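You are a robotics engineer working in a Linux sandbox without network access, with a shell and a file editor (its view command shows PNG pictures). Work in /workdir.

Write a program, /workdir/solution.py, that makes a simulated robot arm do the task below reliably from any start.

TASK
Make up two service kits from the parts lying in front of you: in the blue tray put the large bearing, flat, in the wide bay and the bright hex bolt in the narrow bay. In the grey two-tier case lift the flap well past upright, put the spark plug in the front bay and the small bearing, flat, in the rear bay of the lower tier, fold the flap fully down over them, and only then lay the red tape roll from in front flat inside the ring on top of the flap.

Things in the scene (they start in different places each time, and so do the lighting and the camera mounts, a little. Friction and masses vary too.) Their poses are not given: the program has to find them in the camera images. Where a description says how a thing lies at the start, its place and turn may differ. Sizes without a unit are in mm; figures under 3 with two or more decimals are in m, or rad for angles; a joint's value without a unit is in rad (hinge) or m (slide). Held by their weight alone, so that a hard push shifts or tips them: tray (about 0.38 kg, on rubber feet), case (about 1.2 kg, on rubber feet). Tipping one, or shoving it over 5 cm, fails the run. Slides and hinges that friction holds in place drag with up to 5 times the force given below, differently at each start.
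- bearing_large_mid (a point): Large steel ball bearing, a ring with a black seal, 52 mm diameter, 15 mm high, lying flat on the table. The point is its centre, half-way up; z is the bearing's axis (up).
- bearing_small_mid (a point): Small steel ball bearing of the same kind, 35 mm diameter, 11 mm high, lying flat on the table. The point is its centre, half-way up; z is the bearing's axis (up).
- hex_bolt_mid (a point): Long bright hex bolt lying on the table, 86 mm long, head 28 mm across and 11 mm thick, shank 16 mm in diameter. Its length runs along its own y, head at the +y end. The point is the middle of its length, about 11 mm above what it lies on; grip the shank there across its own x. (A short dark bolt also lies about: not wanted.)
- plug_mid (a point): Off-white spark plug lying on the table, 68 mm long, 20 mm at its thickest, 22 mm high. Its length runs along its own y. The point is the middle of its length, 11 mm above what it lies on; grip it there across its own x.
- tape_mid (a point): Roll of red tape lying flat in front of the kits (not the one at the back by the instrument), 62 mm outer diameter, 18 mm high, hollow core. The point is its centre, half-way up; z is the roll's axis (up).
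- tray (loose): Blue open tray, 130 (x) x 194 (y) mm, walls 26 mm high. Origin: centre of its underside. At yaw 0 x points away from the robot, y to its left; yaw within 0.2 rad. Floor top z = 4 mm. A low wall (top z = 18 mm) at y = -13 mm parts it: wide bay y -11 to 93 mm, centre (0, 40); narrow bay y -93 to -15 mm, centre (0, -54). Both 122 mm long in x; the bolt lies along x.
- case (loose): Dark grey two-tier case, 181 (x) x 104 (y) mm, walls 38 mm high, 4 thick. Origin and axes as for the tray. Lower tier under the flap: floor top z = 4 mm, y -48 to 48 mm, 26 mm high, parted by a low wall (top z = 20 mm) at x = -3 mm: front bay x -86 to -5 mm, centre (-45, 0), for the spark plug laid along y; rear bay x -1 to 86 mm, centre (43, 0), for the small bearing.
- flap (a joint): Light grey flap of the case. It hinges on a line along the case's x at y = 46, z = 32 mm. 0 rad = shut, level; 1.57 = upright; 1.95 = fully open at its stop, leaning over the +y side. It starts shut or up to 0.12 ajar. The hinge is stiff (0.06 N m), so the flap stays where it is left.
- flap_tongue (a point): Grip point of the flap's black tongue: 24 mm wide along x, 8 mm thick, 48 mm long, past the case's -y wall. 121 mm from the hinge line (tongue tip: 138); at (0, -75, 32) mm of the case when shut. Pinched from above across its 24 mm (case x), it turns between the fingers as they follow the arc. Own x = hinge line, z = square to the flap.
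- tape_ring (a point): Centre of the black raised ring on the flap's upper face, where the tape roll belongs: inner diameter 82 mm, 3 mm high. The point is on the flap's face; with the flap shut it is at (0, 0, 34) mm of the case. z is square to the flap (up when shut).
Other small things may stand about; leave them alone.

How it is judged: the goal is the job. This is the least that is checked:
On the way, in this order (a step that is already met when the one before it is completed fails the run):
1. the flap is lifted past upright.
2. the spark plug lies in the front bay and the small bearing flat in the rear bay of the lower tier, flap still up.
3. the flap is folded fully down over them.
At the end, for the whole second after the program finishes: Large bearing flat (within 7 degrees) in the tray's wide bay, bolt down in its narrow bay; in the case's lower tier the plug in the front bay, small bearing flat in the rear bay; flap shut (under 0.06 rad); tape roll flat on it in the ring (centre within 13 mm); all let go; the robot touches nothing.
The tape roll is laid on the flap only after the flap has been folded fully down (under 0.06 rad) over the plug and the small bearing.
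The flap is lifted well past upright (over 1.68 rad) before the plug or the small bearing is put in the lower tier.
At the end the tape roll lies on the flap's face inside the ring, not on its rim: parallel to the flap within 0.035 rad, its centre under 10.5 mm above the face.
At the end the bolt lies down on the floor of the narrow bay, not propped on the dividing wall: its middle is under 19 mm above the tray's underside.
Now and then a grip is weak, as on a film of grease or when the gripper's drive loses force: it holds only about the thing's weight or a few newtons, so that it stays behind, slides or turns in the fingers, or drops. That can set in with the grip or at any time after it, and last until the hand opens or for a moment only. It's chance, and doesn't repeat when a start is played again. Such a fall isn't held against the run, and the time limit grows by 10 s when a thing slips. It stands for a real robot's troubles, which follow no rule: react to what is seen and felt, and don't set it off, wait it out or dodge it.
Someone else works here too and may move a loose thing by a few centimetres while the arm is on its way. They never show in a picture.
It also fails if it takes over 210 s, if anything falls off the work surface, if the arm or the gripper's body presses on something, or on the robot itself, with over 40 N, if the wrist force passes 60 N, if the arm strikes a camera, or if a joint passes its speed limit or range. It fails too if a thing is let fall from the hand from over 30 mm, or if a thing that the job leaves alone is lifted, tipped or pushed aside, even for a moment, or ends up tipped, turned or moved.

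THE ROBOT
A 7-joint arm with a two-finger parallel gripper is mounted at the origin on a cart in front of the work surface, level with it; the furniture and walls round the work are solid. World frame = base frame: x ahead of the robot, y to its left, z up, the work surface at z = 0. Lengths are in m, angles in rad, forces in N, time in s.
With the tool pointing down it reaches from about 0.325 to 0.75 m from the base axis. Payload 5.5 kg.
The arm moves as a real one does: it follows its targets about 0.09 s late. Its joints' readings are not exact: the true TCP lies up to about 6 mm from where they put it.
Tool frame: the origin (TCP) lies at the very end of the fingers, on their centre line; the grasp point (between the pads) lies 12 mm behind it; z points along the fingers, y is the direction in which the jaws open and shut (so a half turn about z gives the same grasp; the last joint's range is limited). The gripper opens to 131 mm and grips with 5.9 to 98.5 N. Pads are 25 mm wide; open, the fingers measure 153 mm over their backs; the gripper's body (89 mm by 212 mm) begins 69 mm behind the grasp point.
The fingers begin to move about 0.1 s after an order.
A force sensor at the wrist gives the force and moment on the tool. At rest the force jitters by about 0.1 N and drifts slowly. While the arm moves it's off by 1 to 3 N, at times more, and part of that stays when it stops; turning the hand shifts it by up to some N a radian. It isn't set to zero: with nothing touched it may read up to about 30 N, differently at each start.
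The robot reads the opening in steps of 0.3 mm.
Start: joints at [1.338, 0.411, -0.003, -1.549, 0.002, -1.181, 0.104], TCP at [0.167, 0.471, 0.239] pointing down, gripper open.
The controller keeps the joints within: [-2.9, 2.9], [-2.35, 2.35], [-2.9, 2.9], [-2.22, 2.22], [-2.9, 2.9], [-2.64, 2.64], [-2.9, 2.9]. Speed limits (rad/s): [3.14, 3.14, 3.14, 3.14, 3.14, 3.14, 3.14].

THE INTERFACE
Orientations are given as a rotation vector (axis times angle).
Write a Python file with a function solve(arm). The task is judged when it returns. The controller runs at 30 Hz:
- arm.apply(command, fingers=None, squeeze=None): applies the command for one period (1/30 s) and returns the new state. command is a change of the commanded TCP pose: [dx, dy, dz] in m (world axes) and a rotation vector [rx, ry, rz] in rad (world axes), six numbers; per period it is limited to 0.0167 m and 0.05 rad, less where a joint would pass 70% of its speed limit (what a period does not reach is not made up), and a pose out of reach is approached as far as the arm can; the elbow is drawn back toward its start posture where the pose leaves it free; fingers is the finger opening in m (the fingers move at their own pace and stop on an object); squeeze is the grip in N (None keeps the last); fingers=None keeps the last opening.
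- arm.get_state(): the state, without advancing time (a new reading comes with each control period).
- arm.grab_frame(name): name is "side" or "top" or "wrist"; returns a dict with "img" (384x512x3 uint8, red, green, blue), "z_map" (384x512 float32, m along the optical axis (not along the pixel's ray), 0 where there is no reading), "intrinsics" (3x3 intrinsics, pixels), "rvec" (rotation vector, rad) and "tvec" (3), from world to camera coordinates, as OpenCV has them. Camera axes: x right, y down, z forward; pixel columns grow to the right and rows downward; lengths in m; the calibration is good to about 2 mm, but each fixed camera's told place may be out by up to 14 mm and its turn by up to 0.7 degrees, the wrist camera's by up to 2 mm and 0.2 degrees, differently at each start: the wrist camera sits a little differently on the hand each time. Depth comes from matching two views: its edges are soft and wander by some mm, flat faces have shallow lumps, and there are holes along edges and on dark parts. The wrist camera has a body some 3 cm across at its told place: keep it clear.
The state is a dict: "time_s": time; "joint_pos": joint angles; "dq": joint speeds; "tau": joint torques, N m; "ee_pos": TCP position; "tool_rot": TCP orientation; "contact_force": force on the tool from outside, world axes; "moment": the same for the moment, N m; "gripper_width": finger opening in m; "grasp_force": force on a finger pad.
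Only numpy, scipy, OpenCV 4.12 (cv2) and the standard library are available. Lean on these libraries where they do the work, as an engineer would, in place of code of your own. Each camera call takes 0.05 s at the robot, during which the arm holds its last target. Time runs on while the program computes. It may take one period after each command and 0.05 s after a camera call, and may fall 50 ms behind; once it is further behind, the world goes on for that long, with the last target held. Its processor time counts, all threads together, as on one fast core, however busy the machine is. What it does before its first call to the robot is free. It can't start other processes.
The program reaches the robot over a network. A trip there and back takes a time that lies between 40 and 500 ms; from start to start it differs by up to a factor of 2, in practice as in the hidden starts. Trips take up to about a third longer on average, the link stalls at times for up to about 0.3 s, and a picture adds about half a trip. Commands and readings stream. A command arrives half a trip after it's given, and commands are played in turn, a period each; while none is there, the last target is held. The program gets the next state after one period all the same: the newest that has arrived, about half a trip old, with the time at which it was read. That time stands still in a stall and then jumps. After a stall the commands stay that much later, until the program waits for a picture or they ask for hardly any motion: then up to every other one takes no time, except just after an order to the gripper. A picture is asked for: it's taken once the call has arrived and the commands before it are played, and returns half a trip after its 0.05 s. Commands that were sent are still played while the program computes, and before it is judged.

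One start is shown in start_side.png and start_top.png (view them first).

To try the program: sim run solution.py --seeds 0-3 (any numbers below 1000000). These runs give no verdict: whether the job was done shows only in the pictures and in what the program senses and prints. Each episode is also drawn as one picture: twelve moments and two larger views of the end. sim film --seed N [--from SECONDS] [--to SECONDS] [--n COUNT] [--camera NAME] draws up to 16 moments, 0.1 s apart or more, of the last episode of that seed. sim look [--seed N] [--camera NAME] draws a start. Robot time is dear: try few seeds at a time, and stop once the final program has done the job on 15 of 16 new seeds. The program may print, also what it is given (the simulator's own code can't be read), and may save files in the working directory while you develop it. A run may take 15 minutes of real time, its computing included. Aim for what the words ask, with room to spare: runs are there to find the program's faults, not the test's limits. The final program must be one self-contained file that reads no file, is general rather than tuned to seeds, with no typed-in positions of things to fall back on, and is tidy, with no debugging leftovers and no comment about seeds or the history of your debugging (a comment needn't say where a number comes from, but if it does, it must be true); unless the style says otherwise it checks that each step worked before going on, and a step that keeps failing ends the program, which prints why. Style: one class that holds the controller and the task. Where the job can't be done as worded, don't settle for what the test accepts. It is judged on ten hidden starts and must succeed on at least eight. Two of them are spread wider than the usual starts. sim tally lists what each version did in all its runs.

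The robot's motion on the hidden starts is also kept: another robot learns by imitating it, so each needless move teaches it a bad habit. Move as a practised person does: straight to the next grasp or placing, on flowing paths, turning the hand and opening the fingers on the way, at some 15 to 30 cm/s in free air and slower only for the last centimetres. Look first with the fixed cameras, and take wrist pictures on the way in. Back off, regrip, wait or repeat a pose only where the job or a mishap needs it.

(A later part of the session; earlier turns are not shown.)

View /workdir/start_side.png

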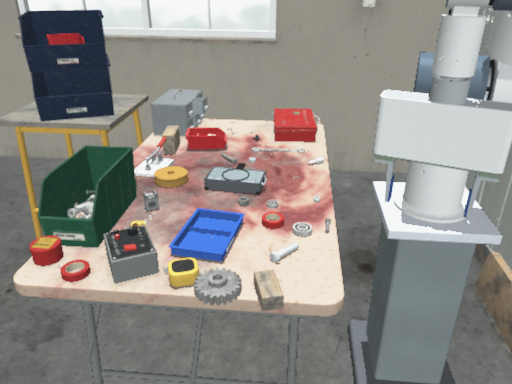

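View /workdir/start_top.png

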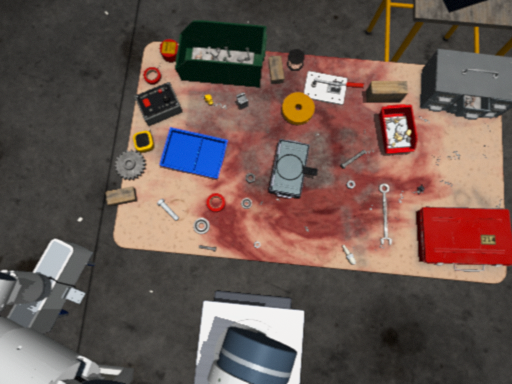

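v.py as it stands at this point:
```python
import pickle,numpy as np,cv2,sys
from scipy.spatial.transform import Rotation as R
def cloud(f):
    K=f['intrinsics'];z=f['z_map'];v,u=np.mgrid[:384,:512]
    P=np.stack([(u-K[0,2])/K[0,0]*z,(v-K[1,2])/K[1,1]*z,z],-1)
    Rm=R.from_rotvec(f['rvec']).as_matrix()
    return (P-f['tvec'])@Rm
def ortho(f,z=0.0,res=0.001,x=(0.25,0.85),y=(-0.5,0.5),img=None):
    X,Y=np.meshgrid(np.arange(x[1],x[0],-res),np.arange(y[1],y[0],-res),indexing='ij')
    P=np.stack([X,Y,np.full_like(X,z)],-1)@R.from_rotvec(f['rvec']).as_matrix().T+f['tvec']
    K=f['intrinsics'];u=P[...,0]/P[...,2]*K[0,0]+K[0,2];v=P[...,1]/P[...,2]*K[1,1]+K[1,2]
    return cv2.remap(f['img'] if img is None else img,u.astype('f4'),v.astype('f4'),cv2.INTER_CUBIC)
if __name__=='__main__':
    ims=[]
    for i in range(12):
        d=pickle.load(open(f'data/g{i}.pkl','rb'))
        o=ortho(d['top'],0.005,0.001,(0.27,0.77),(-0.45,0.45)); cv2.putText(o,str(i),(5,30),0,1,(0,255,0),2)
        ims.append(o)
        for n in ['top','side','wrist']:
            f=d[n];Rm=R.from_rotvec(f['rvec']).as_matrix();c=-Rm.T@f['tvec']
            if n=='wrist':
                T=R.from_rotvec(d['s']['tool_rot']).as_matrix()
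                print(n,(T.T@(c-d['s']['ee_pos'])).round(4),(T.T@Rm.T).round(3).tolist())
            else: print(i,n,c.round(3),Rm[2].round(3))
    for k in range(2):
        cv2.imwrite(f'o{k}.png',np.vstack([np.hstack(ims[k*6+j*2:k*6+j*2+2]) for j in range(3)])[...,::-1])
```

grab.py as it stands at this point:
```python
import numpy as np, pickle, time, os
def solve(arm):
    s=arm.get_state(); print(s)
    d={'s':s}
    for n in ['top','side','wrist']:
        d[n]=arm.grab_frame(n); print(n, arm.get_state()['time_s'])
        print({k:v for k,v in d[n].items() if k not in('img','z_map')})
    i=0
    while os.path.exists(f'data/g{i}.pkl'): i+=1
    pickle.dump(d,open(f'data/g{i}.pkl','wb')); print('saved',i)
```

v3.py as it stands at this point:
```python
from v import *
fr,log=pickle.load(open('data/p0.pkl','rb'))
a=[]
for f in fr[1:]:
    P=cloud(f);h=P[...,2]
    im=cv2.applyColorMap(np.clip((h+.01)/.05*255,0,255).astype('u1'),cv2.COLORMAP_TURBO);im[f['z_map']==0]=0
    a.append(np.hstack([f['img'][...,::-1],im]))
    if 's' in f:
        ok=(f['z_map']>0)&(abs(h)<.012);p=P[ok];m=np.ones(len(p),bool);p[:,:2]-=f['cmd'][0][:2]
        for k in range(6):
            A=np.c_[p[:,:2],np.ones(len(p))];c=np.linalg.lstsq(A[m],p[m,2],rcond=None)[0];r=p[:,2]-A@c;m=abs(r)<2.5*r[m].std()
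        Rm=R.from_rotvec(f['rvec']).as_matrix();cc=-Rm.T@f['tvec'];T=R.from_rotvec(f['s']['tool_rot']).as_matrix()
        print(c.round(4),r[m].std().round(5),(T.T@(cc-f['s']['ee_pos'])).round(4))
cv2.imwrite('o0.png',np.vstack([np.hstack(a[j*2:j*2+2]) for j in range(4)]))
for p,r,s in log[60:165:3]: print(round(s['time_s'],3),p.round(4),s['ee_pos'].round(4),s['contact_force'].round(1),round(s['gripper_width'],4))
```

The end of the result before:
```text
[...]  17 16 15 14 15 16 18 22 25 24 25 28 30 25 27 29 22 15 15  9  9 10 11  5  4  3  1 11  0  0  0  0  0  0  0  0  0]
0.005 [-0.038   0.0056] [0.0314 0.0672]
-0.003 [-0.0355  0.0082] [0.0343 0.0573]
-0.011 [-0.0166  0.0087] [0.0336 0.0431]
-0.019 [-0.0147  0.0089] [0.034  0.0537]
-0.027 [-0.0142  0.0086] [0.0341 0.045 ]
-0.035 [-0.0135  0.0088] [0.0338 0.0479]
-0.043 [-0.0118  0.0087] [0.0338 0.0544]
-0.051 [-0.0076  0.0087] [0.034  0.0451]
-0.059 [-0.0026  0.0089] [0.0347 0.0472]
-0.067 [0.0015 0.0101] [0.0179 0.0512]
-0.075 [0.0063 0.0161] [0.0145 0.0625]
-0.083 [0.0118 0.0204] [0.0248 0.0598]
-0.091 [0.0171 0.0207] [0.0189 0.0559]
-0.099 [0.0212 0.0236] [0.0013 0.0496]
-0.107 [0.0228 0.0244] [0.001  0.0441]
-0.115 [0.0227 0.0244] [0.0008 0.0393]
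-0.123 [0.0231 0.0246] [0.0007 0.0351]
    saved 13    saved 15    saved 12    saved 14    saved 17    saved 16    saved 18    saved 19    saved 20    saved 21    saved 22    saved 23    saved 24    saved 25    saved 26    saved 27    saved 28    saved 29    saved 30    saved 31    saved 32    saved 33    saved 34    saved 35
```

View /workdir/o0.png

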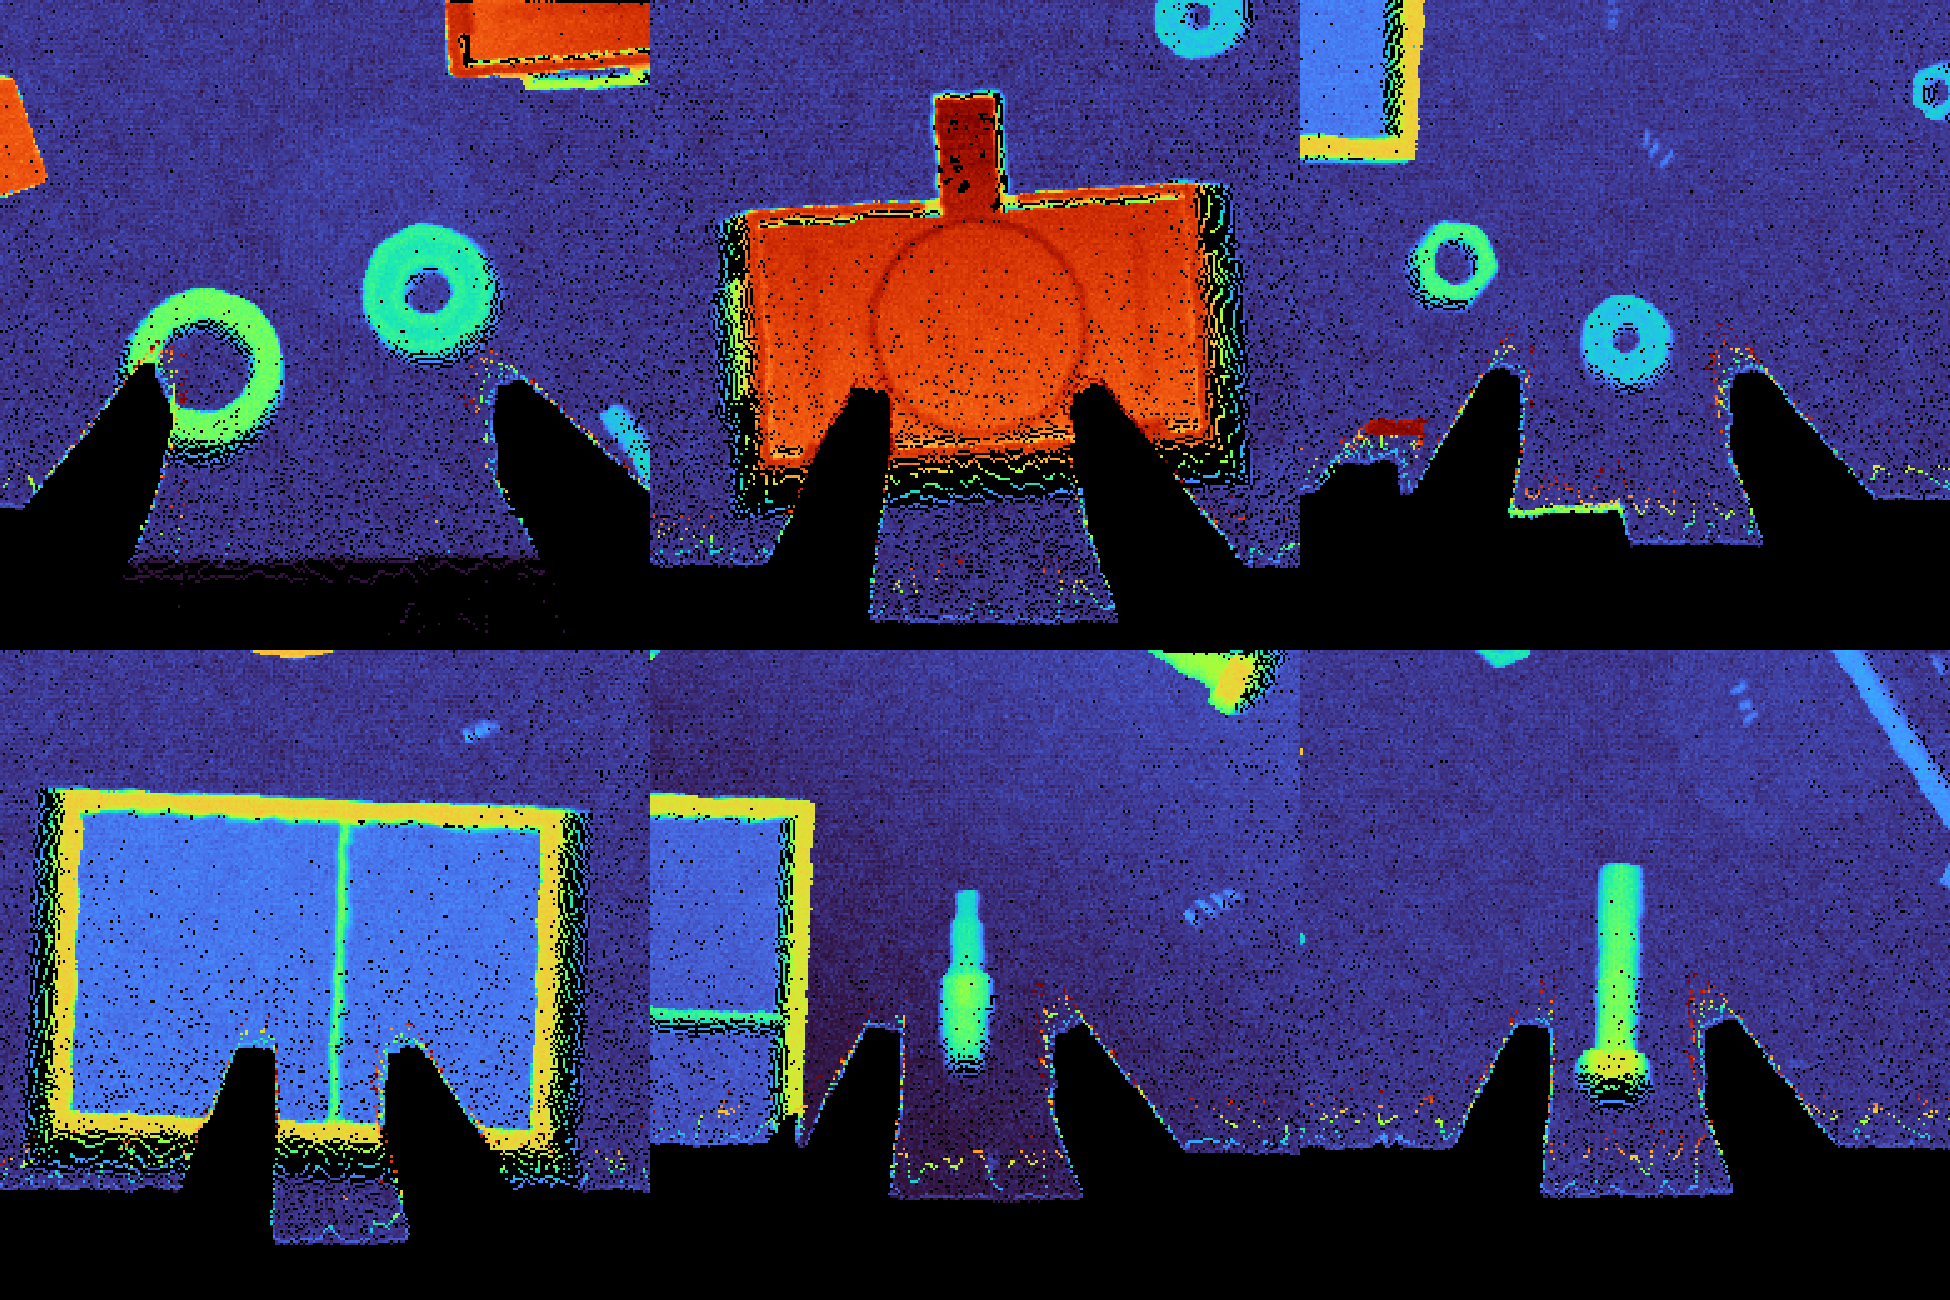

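```bash
cd /workdir; cat > per.py <<'E'
import cv2, numpy as np, pickle, time, sys
from types import SimpleNamespace as NS
from scipy import ndimage
from scipy.optimize import least_squares
from scipy.spatial.transform import Rotation
cv2.setNumThreads(1)
MM=1e-3
RINGS={'large bearing':(9.5,26,15),'small bearing':(5.5,17.5,11),'tape roll':(18.5,31,18)}
RODS={'bolt':[(-43,-18,8,8.7),(-18,7,8,10),(7,32,8,11.3),(32,43,13,12.5)],
      'plug':[(-34,-22,4,9),(-22,-1,6,9),(-1,15,10,10),(15,27,9,9.5),(27,34,7,9.5)]}
def turn(a):
    c,s=np.cos(a),np.sin(a); return np.array([[c,-s],[s,c]])
def relief(name):
    n=150; x,y=np.mgrid[-n:n+1,-n:n+1].astype(float); h=np.zeros_like(x)
    box=lambda a,b:(abs(x)<=a)&(abs(y)<=b)
    if name in RINGS:
        a,b,t=RINGS[name]; r=np.hypot(x,y); h[(r>=a)&(r<=b)]=t
    elif name in RODS:
        for a,b,r,z in RODS[name]:
            m=(x>=a)&(x<=b)&(abs(y)<=r); h[m]=z+np.sqrt(r*r-y[m]**2)
    elif name=='tray':
        h[box(67,99)]=26; h[box(60,92)]=4; h[box(60,92)&(abs(y+13)<=2)]=18
    else:
        h[box(90,52)]=38; h[box(86,48)]=35; h[(abs(x)<=12)&(y<0)&(y>=-92)]=38
    w=ndimage.distance_transform_edt(~ndimage.binary_fill_holes(h>0))<=7
    i,j=np.nonzero(w); m=int(np.hypot(i-n,j-n).max())+1; s=slice(n-m,n+m+1)
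    return (h[s,s]*MM).astype('f4'),w[s,s].astype('f4')
SH={k:relief(k) for k in [*RINGS,*RODS,'tray','case']}
def view(f,fixed):
    K,z=f['intrinsics'],f['z_map']; v,u=np.mgrid[:384,:512]
    Rm=Rotation.from_rotvec(f['rvec']).as_matrix()
    ok=z>0
    P=np.stack([(u-K[0,2])/K[0,0]*z,(v-K[1,2])/K[1,1]*z,z],-1)[ok]
    P=(P-f['tvec'])@Rm
    r=np.hypot(P[:,0],P[:,1]); P=P[(r>.25)&(r<.95)&(P[:,0]>.25)&(P[:,2]>-.04)]
    p=P[abs(P[:,2])<.04][::3]; A=np.c_[p[:,:2],np.ones(len(p))]; c=np.array([0,0,np.median(p[:,2])])
    for t in [.015,.01,.007,.005,.005]:
        m=abs(p[:,2]-A@c)<t; c=np.linalg.lstsq(A[m],p[m,2],rcond=None)[0]
    P[:,2]-=P[:,:2]@c[:2]+c[2]
    return NS(P=P,plane=c,f=f,R=Rm,blur=3.0,cell=.004)
def candidates(V,name,lo,hi,yaws,count):
    h,w=SH[name]; cell=V.cell; m=h.shape[0]//2; k=int(m*MM/cell)+1
    lo=np.array(lo)-k*cell; n=((np.array(hi)-lo)/cell).astype(int)+k+1
    ij=np.rint((V.P[:,:2]-lo)/cell).astype(int); ok=((ij>=0)&(ij<n)).all(1)
    idx=ij[ok,0]*n[1]+ij[ok,1]
    cnt=np.bincount(idx,minlength=n.prod()); H=np.bincount(idx,np.minimum(V.P[ok,2],h.max()+.012),n.prod())/np.maximum(cnt,1)
    H=H.reshape(n).astype('f4'); S=(cnt>0).reshape(n).astype('f4')
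    hb=cv2.GaussianBlur(h,(0,0),V.blur); g=np.stack(np.mgrid[-k:k+1,-k:k+1],-1)*cell/MM
    cor=lambda a,b:cv2.matchTemplate(a,b,cv2.TM_CCORR)
    sc=[]
    for a in yaws:
        q=(g@turn(a)+m).astype('f4'); T=cv2.remap(hb,q[...,1],q[...,0],1); W=cv2.remap(w,q[...,1],q[...,0],1)
        full=(W*T*T).sum(); seen=cor(S,W*T*T)
        sc.append((2*cor(H,W*T)-cor(H*H,W))/np.maximum(seen,.6*full))
    sc=np.array(sc); best=sc.max(0); out=[]
    for _ in range(count):
        i,j=np.unravel_index(best.argmax(),best.shape)
        out.append((np.r_[lo+(np.array([i,j])+k)*cell,yaws[sc[:,i,j].argmax()]],best[i,j]))
        cv2.circle(best,(int(j),int(i)),int(.025/cell),-9,-1)
    return out
def refine(V,name,pose):
    h,w=SH[name]; m=h.shape[0]//2; hb=cv2.GaussianBlur(h,(0,0),V.blur)
    p=V.P[(abs(V.P[:,:2]-pose[:2])<m*MM).all(1)]
    at=lambda im,q:ndimage.map_coordinates(im,((p[:,:2]-q[:2])@turn(q[2])/MM+m).T,order=1)
    p=p[at(w,pose)>.5]; p=p[::len(p)//2500+1]
    free=2 if name in RINGS else 3
    full=lambda d:pose+np.r_[d,0][:3]*[MM,MM,.02]
    r=least_squares(lambda d:(at(hb,full(d))-p[:,2])/MM,np.zeros(free),loss='soft_l1',f_scale=2,max_nfev=15,xtol=1e-2,ftol=1e-4)
    q=full(r.x); T=at(hb,q)
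    return q,1-(np.minimum(abs(T-p[:,2]),h.max())**2).sum()/(T**2).sum()
def patch(V,pose,z,half,res):
    g=np.stack(np.mgrid[-half:half+1,-half:half+1],-1)*res@turn(pose[2]).T+pose[:2]
    P=np.dstack([g,g@V.plane[:2]+V.plane[2]+z])@V.R.T+V.f['tvec']; uv=(P@V.f['intrinsics'].T); uv=(uv[...,:2]/uv[...,2:]).astype('f4')
    return cv2.remap(V.f['img'],uv,None,cv2.INTER_CUBIC).astype('f4')
def looks(V,name,pose):
    h,w=SH[name]; m=h.shape[0]//2
    if 'bearing' in name:
        a,b,t=RINGS[name]; im=patch(V,pose,t*MM,int(b)+9,MM)[...,2]; k=int(b)+2
        r=np.hypot(*np.mgrid[-k:k+1,-k:k+1])/b
        T=cv2.GaussianBlur(np.select([r<a/b,r<.56,r<.79,r<1],[.5,1,0,1],.5).astype('f4'),(0,0),1.8)
        return cv2.matchTemplate(np.ascontiguousarray(im),T,cv2.TM_CCOEFF_NORMED,mask=(r<1.02).astype('f4')).max()
    im=patch(V,pose,h.max()*.8,m,MM); c=np.median(im[cv2.erode(h,np.ones((3,3)))>0],0)
    if name=='tape roll': return (c[0]-c[1:].max())/c[0]
    if name=='tray': return (c[2]-c[0])/max(c[2],1)
    if name=='case': return c.min()/c.max()
    return c.min()/np.percentile(V.f['img'].min(2),99)
if __name__=='__main__':
    ims=[];res=[]
    from v import ortho
    for i in range(36):
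        d=pickle.load(open(f'data/g{i}.pkl','rb')); t0=time.process_time(); V=view(d['top'],1); s=f'{i} ';o=ortho(d['top'],.01,.002,(.25,.85),(-.5,.5)).copy();ps={}
        for name in ['case','tray','tape roll','large bearing','bolt','plug','small bearing']:
            yaws=[0] if name in RINGS else np.arange(0,6.28,np.pi/8) if name in RODS else np.arange(-.4,.41,.1)
            c=[]
            for p,sc in candidates(V,name,(.28,-.48),(.8,.48),yaws,1 if name in('case','tray') else 5):
                c.append((p,sc,looks(V,name,p)))
            c.sort(key=lambda c:-c[1]-c[2]); p,s2=refine(V,name,c[0][0]); ps[name]=p
            s+=f'| {name[:5]} {c[0][1]:.2f} {c[0][2]:.2f} '+(f'({c[1][1]:.2f} {c[1][2]:.2f})' if len(c)>1 else '')
            h,w=SH[name];m=h.shape[0]//2
            V.P=V.P[ndimage.map_coordinates(w,((V.P[:,:2]-p[:2])@turn(p[2])/MM+m).T,order=0)==0]
            cn=cv2.findContours((h>0).astype('u1'),0,2)[0][0][:,0,::-1]; q=(cn-m)*MM@turn(p[2]).T+p[:2]
            cv2.polylines(o,[np.c_[(.5-q[:,1])/.002,(.85-q[:,0])/.002].astype('i4')],1,(0,255,0) if name!='plug' else (0,0,0))
        print(s,round(time.process_time()-t0,2)); cv2.putText(o,str(i),(5,30),0,1,(0,255,0),2); ims.append(o);res.append(ps)
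    pickle.dump(res,open('data/poses.pkl','wb'))
    cv2.imwrite('o0.png',np.vstack([np.hstack(ims[12+j*4:12+j*4+4]) for j in range(6)])[...,::-1])
    for k in ['plug','small bearing','bolt','large bearing','tape roll']:
        print(k,[ (i,tuple(((r[k][:2]-r['case'][:2])@turn(r['case'][2])*1000).astype(int).tolist())) for i,r in enumerate(res) if np.hypot(*(r[k][:2]-r['case'][:2]))<.2])
    for k in res[0]: a=np.array([r[k] for r in res]); print(k,a.min(0).round(3),a.max(0).round(3),np.hypot(a[:,0],a[:,1]).min().round(3),np.hypot(a[:,0],a[:,1]).max().round(3))
E
python3 per.py
```

View /workdir/o0.png

```text
0 | case 0.97 0.87 | tray 0.69 0.93 | tape  0.88 0.77 (0.33 0.31)| large 0.79 0.89 (0.37 0.35)| bolt 0.85 0.81 (0.59 0.66)| plug 0.79 0.87 (0.69 0.80)| small 0.78 0.60 (0.81 0.22) 0.57
1 | case 0.98 0.87 | tray 0.76 0.90 | tape  0.83 0.78 (0.37 0.40)| large 0.86 0.72 (0.48 0.18)| bolt 0.86 0.89 (0.61 0.81)| plug 0.79 0.85 (0.72 0.69)| small 0.77 0.56 (0.61 0.31) 0.51
2 | case 0.97 0.86 | tray 0.63 0.90 | tape  0.88 0.82 (0.37 0.47)| large 0.84 0.62 (0.59 0.12)| bolt 0.78 0.84 (0.62 0.74)| plug 0.80 0.87 (0.73 0.84)| small 0.82 0.69 (0.65 0.24) 0.52
3 | case 0.95 0.86 | tray 0.66 0.90 | tape  0.85 0.84 (0.31 0.41)| large 0.88 0.60 (0.48 0.25)| bolt 0.90 0.89 (0.63 0.79)| plug 0.83 0.86 (0.77 0.82)| small 0.73 0.60 (0.80 0.27) 0.45
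4 | case 0.95 0.85 | tray 0.78 0.92 | tape  0.88 0.81 (0.30 0.48)| large 0.83 0.68 (0.49 0.19)| bolt 0.85 0.90 (0.68 0.80)| plug 0.76 0.94 (0.69 0.55)| small 0.72 0.66 (0.74 0.22) 0.51
5 | case 0.97 0.82 | tray 0.68 0.82 | tape  0.88 0.81 (0.34 0.25)| large 0.88 0.86 (0.49 0.16)| bolt 0.78 0.85 (0.65 0.77)| plug 0.75 0.87 (0.69 0.48)| small 0.74 0.42 (0.76 0.23) 0.56
6 | case 0.97 0.88 | tray 0.68 0.89 | tape  0.84 0.82 (0.35 0.51)| large 0.87 0.90 (0.44 0.21)| bolt 0.84 0.91 (0.70 0.78)| plug 0.79 0.92 (0.67 0.87)| small 0.81 0.39 (0.56 0.26) 0.53
7 | case 0.97 0.85 | tray 0.73 0.93 | tape  0.85 0.85 (0.36 0.21)| large 0.88 0.74 (0.51 0.24)| bolt 0.84 0.82 (0.60 0.75)| plug 0.89 0.85 (0.78 0.69)| small 0.75 0.62 (0.74 0.33) 0.52
8 | case 0.96 0.94 | tray 0.68 0.87 | tape  0.85 0.83 (0.31 0.49)| large 0.87 0.90 (0.61 0.17)| bolt 0.87 0.93 (0.67 0.86)| plug 0.80 0.90 (0.68 0.64)| small 0.58 0.69 (0.76 0.30) 0.51
9 | case 0.97 0.88 | tray 0.71 0.83 | tape  0.84 0.74 (0.31 0.44)| large 0.87 0.83 (0.47 0.12)| bolt 0.74 0.83 (0.60 0.79)| plug 0.86 0.88 (0.68 0.81)| small 0.72 0.56 (0.70 0.13) 0.56
10 | case 0.96 0.84 | tray 0.70 0.81 | tape  0.81 0.82 (0.42 0.41)| large 0.85 0.62 (0.42 0.25)| bolt 0.84 0.87 (0.73 0.78)| plug 0.86 0.91 (0.63 0.74)| small 0.74 0.43 (0.81 0.30) 0.52
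11 | case 0.97 0.81 | tray 0.75 0.94 | tape  0.84 0.83 (0.32 0.40)| large 0.87 0.61 (0.46 0.18)| bolt 0.91 0.90 (0.66 0.79)| plug 0.74 0.81 (0.82 0.70)| small 0.79 0.66 (0.83 0.13) 0.59
12 | case 0.94 0.88 | tray 0.71 0.94 | tape  0.88 0.83 (0.44 0.35)| large 0.90 0.86 (0.51 0.17)| bolt 0.75 0.77 (0.66 0.79)| plug 0.88 0.91 (0.70 0.74)| small 0.75 0.76 (0.79 0.25) 0.54
13 | case 0.95 0.86 | tray 0.67 0.89 | tape  0.86 0.79 (0.31 0.32)| large 0.87 0.83 (0.44 0.19)| bolt 0.89 0.85 (0.60 0.81)| plug 0.83 0.89 (0.67 0.71)| small 0.74 0.63 (0.75 0.27) 0.54
14 | case 0.96 0.85 | tray 0.77 0.76 | tape  0.82 0.76 (0.37 0.49)| large 0.88 0.77 (0.45 0.16)| bolt 0.72 0.92 (0.68 0.82)| plug 0.85 0.94 (0.66 0.87)| small 0.74 0.80 (0.78 0.22) 0.56
15 | case 0.96 0.85 | tray 0.70 0.84 | tape  0.84 0.77 (0.35 0.36)| large 0.90 0.88 (0.45 0.13)| bolt 0.81 0.85 (0.82 0.70)| plug 0.89 0.87 (0.71 0.67)| small 0.73 0.57 (0.64 0.11) 0.53
16 | case 0.94 0.91 | tray 0.75 0.80 | tape  0.86 0.75 (0.29 0.52)| large 0.88 0.68 (0.41 0.23)| bolt 0.85 0.79 (0.61 0.63)| plug 0.79 0.74 (0.68 0.63)| small 0.75 0.70 (0.74 0.27) 0.53
17 | case 0.96 0.87 | tray 0.68 0.93 | tape  0.82 0.83 (0.43 0.31)| large 0.88 0.65 (0.49 0.14)| bolt 0.85 0.92 (0.71 0.81)| plug 0.81 0.95 (0.70 0.84)| small 0.77 0.64 (0.78 0.18) 0.54
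18 | case 0.97 0.85 | tray 0.68 0.90 | tape  0.81 0.83 (0.31 0.57)| large 0.85 0.85 (0.53 0.32)| bolt 0.72 0.84 (0.70 0.71)| plug 0.85 0.87 (0.71 0.82)| small 0.72 0.63 (0.74 0.08) 0.55
19 | case 0.96 0.86 | tray 0.74 0.84 | tape  0.82 0.84 (0.30 0.55)| large 0.84 0.87 (0.48 0.04)| bolt 0.85 0.76 (0.63 0.71)| plug 0.86 0.86 (0.70 0.47)| small 0.72 0.58 (0.72 0.24) 0.56
20 | case 0.96 0.83 | tray 0.71 0.94 | tape  0.81 0.77 (0.32 0.49)| large 0.83 0.75 (0.43 0.22)| bolt 0.73 0.83 (0.63 0.67)| plug 0.85 0.83 (0.69 0.82)| small 0.78 0.58 (0.73 0.12) 0.54
21 | case 0.97 0.84 | tray 0.71 0.81 | tape  0.85 0.70 (0.31 0.43)| large 0.87 0.64 (0.40 0.23)| bolt 0.86 0.80 (0.72 0.65)| plug 0.84 0.89 (0.74 0.82)| small 0.78 0.33 (0.74 0.10) 0.53
22 | case 0.96 0.85 | tray 0.68 0.88 | tape  0.83 0.85 (0.37 0.36)| large 0.91 0.73 (0.53 0.24)| bolt 0.88 0.95 (0.64 0.87)| plug 0.85 0.99 (0.69 0.80)| small 0.72 0.54 (0.69 0.14) 0.54
23 | case 0.94 0.87 | tray 0.69 0.95 | tape  0.82 0.82 (0.32 0.30)| large 0.89 0.60 (0.41 0.25)| bolt 0.83 0.90 (0.61 0.81)| plug 0.79 0.75 (0.66 0.64)| small 0.81 0.40 (0.73 0.11) 0.52
24 | case 0.96 0.86 | tray 0.75 0.86 | tape  0.83 0.79 (0.33 0.55)| large 0.86 0.68 (0.41 0.12)| bolt 0.90 0.87 (0.66 0.81)| plug 0.86 0.93 (0.74 0.89)| small 0.77 0.58 (0.72 0.11) 0.53
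25 | case 0.96 0.88 | tray 0.69 0.84 | tape  0.82 0.76 (0.45 0.45)| large 0.86 0.76 (0.46 0.15)| bolt 0.82 0.80 (0.71 0.69)| plug 0.85 0.78 (0.77 0.56)| small 0.75 0.33 (0.63 0.30) 0.53
26 | case 0.96 0.81 | tray 0.74 0.87 | tape  0.86 0.76 (0.37 0.42)| large 0.85 0.67 (0.51 0.04)| bolt 0.86 0.89 (0.65 0.79)| plug 0.85 0.90 (0.73 0.86)| small 0.78 0.46 (0.75 0.14) 0.53
27 | case 0.98 0.86 | tray 0.69 0.92 | tape  0.78 0.81 (0.35 0.32)| large 0.88 0.62 (0.45 0.21)| bolt 0.77 0.81 (0.69 0.72)| plug 0.84 0.86 (0.73 0.86)| small 0.75 0.54 (0.73 0.19) 0.54
28 | case 0.95 0.79 | tray 0.63 0.89 | tape  0.78 0.81 (0.31 0.19)| large 0.90 0.63 (0.48 0.20)| bolt 0.87 0.85 (0.72 0.76)| plug 0.78 0.87 (0.71 0.83)| small 0.82 0.79 (0.75 0.21) 0.54
29 | case 0.96 0.90 | tray 0.66 0.91 | tape  0.80 0.81 (0.31 0.36)| large 0.84 0.86 (0.39 0.23)| bolt 0.81 0.80 (0.65 0.76)| plug 0.89 0.85 (0.62 0.63)| small 0.68 0.51 (0.78 0.28) 0.54
30 | case 0.96 0.81 | tray 0.68 0.91 | tape  0.82 0.73 (0.35 0.46)| large 0.83 0.83 (0.59 0.00)| bolt 0.79 0.79 (0.57 0.73)| plug 0.82 0.86 (0.76 0.80)| small 0.66 0.42 (0.77 0.29) 0.54
31 | case 0.97 0.89 | tray 0.74 0.86 | tape  0.87 0.82 (0.36 0.36)| large 0.88 0.87 (0.57 0.24)| bolt 0.63 0.83 (0.55 0.64)| plug 0.78 0.88 (0.65 0.60)| small 0.69 0.57 (0.76 0.14) 0.53
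32 | case 0.96 0.80 | tray 0.69 0.96 | tape  0.83 0.83 (0.36 0.43)| large 0.85 0.90 (0.45 0.25)| bolt 0.84 0.88 (0.55 0.80)| plug 0.89 0.94 (0.59 0.91)| small 0.79 0.56 (0.66 0.20) 0.53
33 | case 0.95 0.80 | tray 0.67 0.95 | tape  0.84 0.85 (0.36 0.39)| large 0.87 0.79 (0.45 0.24)| bolt 0.85 0.89 (0.65 0.85)| plug 0.86 0.93 (0.67 0.82)| small 0.72 0.38 (0.64 0.26) 0.54
34 | case 0.97 0.88 | tray 0.74 0.78 | tape  0.86 0.70 (0.33 0.49)| large 0.91 0.66 (0.45 0.15)| bolt 0.78 0.81 (0.72 0.67)| plug 0.82 0.82 (0.79 0.72)| small 0.81 0.40 (0.73 0.15) 0.56
35 | case 0.96 0.85 | tray 0.69 0.84 | tape  0.82 0.78 (0.38 0.34)| large 0.88 0.88 (0.50 0.30)| bolt 0.67 0.80 (0.65 0.67)| plug 0.83 0.87 (0.66 0.78)| small 0.76 0.80 (0.82 0.16) 0.53
plug [(4, (-79, -124)), (5, (-131, 92)), (6, (-177, -12)), (13, (-62, -102)), (14, (-168, 81)), (15, (-28, -115)), (16, (-134, 116)), (18, (-166, -22)), (19, (-133, 146)), (21, (-192, 35)), (27, (-171, -1)), (31, (-50, 145)), (34, (-160, 112))]
small bearing [(0, (-93, -126)), (5, (-143, -28)), (22, (-175, 52)), (28, (-163, 37)), (33, (-123, 113))]
bolt [(1, (-51, 92)), (14, (-185, -20)), (28, (-176, -29)), (29, (-120, -135)), (30, (-117, -114)), (31, (-169, 21)), (35, (-164, 37))]
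large bearing [(0, (-177, 59)), (2, (-61, 121)), (3, (-181, 45)), (4, (-136, -75)), (11, (-144, 84)), (15, (-169, 10)), (16, (-154, 26)), (26, (-67, 115)), (30, (-145, 108)), (34, (-169, -50))]
tape roll [(1, (-94, -143)), (7, (-63, 119)), (10, (-190, 22)), (11, (-99, -131)), (12, (-185, 4)), (29, (-132, 95)), (32, (-183, 41)), (33, (-170, -57))]
case [ 0.536 -0.176 -0.2  ] [0.692 0.3   0.199] 0.546 0.706
tray [ 0.504 -0.144 -0.206] [0.72  0.269 0.201] 0.523 0.732
tape roll [ 0.34  -0.308  0.   ] [0.528 0.356 0.   ] 0.413 0.554
large bearing [ 0.328 -0.308  0.   ] [0.521 0.384 0.   ] 0.425 0.581
bolt [ 0.336 -0.296 -0.   ] [0.52  0.372 5.954] 0.422 0.598
plug [ 0.34  -0.276 -0.037] [0.556 0.425 5.889] 0.438 0.609
small bearing [ 0.335 -0.316  0.   ] [0.572 0.38  0.   ] 0.424 0.576
```

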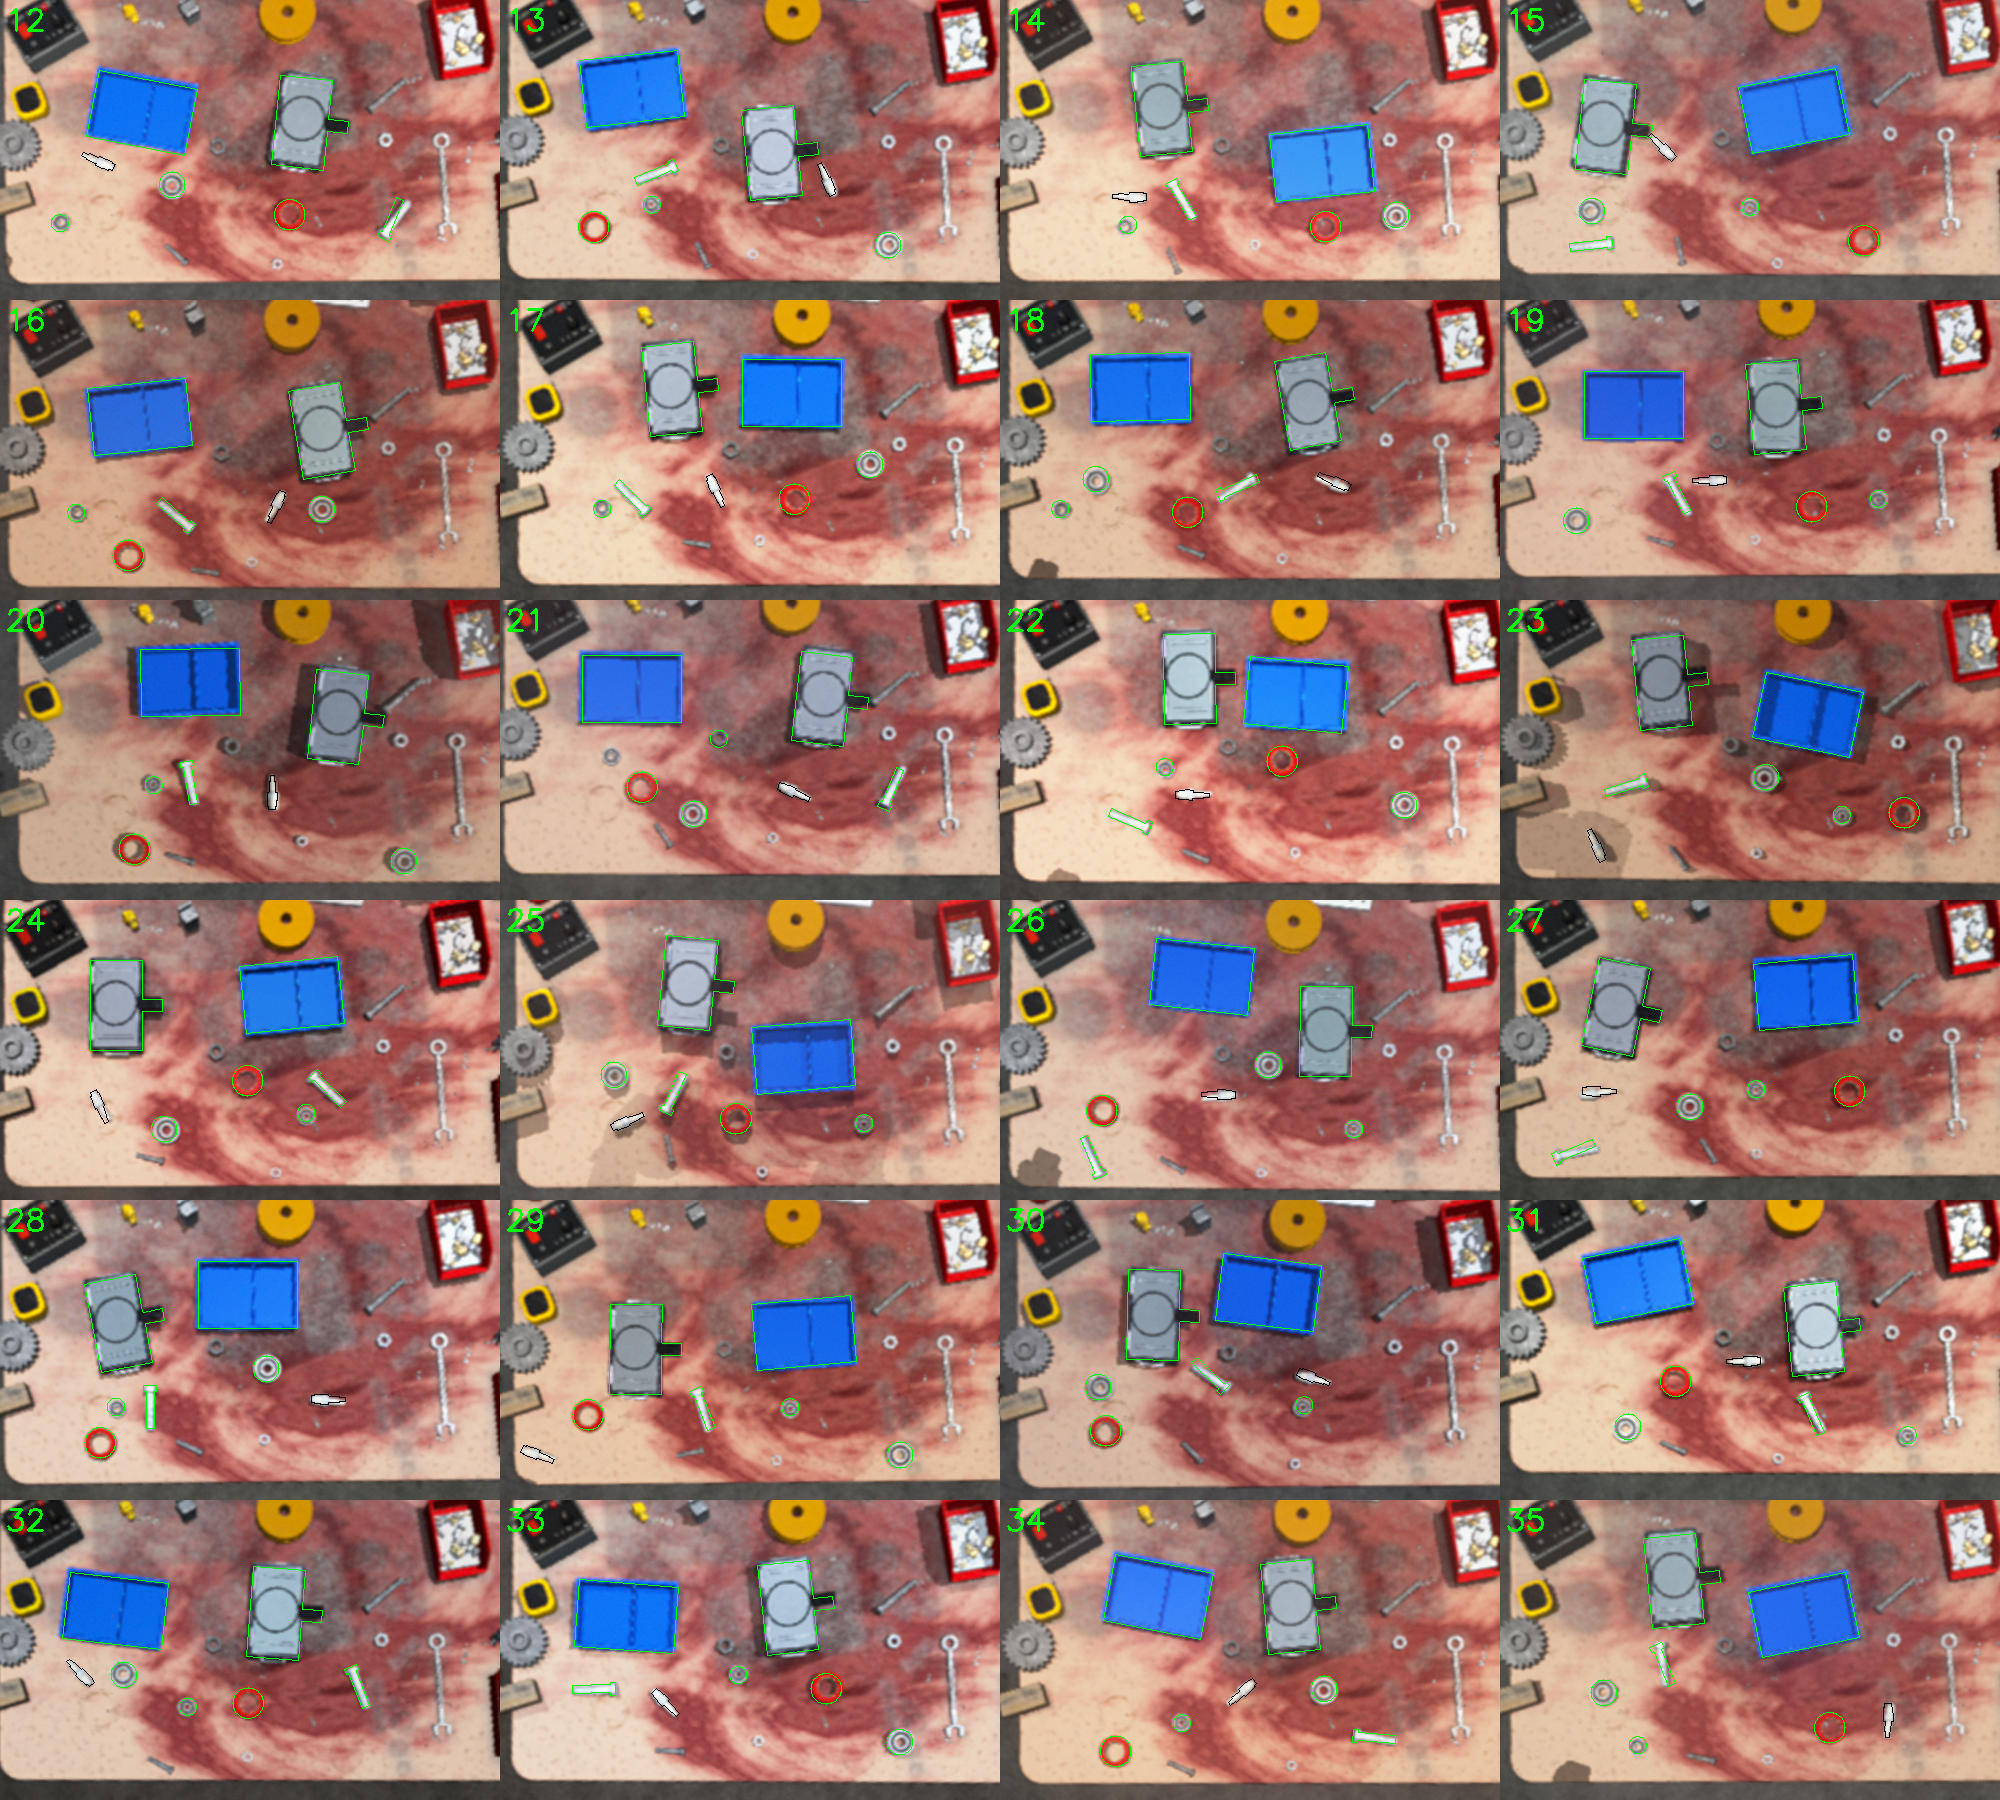

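```bash
cd /workdir; cat > v5.py <<'E'
from per import *
res=pickle.load(open('data/poses.pkl','rb'));np.set_printoptions(linewidth=200,suppress=True)
rows=[]
for name in ['small bearing','large bearing']:
  pr=[];ims=[]
  for i in range(36):
    d=pickle.load(open(f'data/g{i}.pkl','rb'));V=view(d['top'],1)
    im=patch(V,res[i][name],RINGS[name][2]*MM,30,MM);ims.append(im)
    r=np.hypot(*np.mgrid[-30:31,-30:31]).round()
    pr.append([im[...,2][r==k].mean() for k in range(30)])
  print(np.median(pr,0).round()); rows+=[np.hstack(ims[:18]),np.hstack(ims[18:])]
fr,log=pickle.load(open('data/p0.pkl','rb'))
for i,name,p in [(3,'small bearing',(.5,.08)),(4,'large bearing',(.41,.26))]:
    V=view(fr[i],0);V.P=V.P[V.P[:,2]<.05];V.blur=1;V.cell=.002
    c=candidates(V,name,np.array(p)-.05,np.array(p)+.05,[0],2);print(c);q,s=refine(V,name,c[0][0]);print(q,s,looks(V,name,q))
    im=patch(V,q,RINGS[name][2]*MM,30,MM);print(np.round([im[...,2][r==k].mean() for k in range(30)]))
cv2.imwrite('o0.png',cv2.resize(np.vstack(rows).clip(0,255).astype('u1')[...,::-1],None,fx=1.8,fy=1.8))
for p,r,s in log[:16]: print(s['time_s'],p.round(4),s['ee_pos'].round(4))
for i in range(6):print(pickle.load(open(f'data/g{i}.pkl','rb'))['s']['ee_pos'])
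E
python3 v5.py
```

View /workdir/o0.png

```text
[111. 111. 114. 122. 130. 135. 139. 138. 135. 136. 135. 134. 137. 141. 146. 145. 144. 139. 130. 122. 112. 105. 100.  99.  97.  97.  97.  97.  98.  99.]
[ 84.  84.  84.  88.  98. 107. 118. 131. 144. 159. 170. 174. 176. 171. 162. 150. 141. 135. 136. 143. 153. 164. 176. 180. 182. 178. 166. 151. 135. 126.]
[(array([0.5  , 0.086, 0.   ]), np.float32(0.9645471)), (array([0.45 , 0.106, 0.   ]), np.float32(0.29037857))]
[0.49986804 0.08614141 0.        ] 0.95900943261458 0.89728516
[ 89.  92. 105. 115. 118. 125. 145. 174. 169. 123.  82.  66.  69.  93. 131. 167. 173. 150. 126. 117. 113. 104. 101. 102. 103. 103. 103. 103. 103. 103.]
[(array([0.404, 0.27 , 0.   ]), np.float32(0.9583296)), (array([0.414, 0.3  , 0.   ]), np.float32(0.28190115))]
[0.40443409 0.26981502 0.        ] 0.9572010235000367 0.65383756
[151. 147. 143. 120. 119. 114. 105. 102. 101. 113. 133. 141. 147. 146. 120.  89.  70.  57.  55.  62.  89. 123. 145. 149. 145. 133. 126. 123. 124. 123.]
0.25 [0.1658 0.4708 0.2349] [0.1659 0.4708 0.235 ]
0.2667 [0.1659 0.4708 0.2349] [0.1659 0.4708 0.235 ]
0.3083 [0.166  0.4707 0.2348] [0.1659 0.4709 0.235 ]
0.3417 [0.1663 0.4705 0.2346] [0.1659 0.4708 0.235 ]
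0.375 [0.1667 0.4702 0.2344] [0.1659 0.4708 0.235 ]
0.4167 [0.1673 0.4698 0.234 ] [0.1659 0.4708 0.235 ]
0.45 [0.1681 0.4692 0.2335] [0.1659 0.4708 0.235 ]
0.4917 [0.1691 0.4684 0.2328] [0.1659 0.4708 0.235 ]
0.5167 [0.1704 0.4675 0.232 ] [0.1659 0.4708 0.235 ]
0.55 [0.1719 0.4664 0.231 ] [0.1659 0.4708 0.235 ]
0.5833 [0.1738 0.4651 0.2298] [0.1659 0.4708 0.235 ]
0.6333 [0.1759 0.4636 0.2284] [0.1659 0.4708 0.235 ]
0.6667 [0.1783 0.4619 0.2269] [0.1659 0.471  0.2349]
0.7 [0.181  0.4599 0.2251] [0.1662 0.4715 0.235 ]
0.7167 [0.184  0.4578 0.2232] [0.1666 0.4717 0.235 ]
0.7167 [0.1873 0.4554 0.221 ] [0.1666 0.4717 0.235 ]
[0.16581057 0.47080777 0.23491617]
[0.16581459 0.47081261 0.23489772]
[0.16580306 0.47081944 0.23490454]
[0.16580508 0.47084121 0.23490556]
[0.16580905 0.47083165 0.23490954]
[0.16584397 0.47082086 0.23491855]
```

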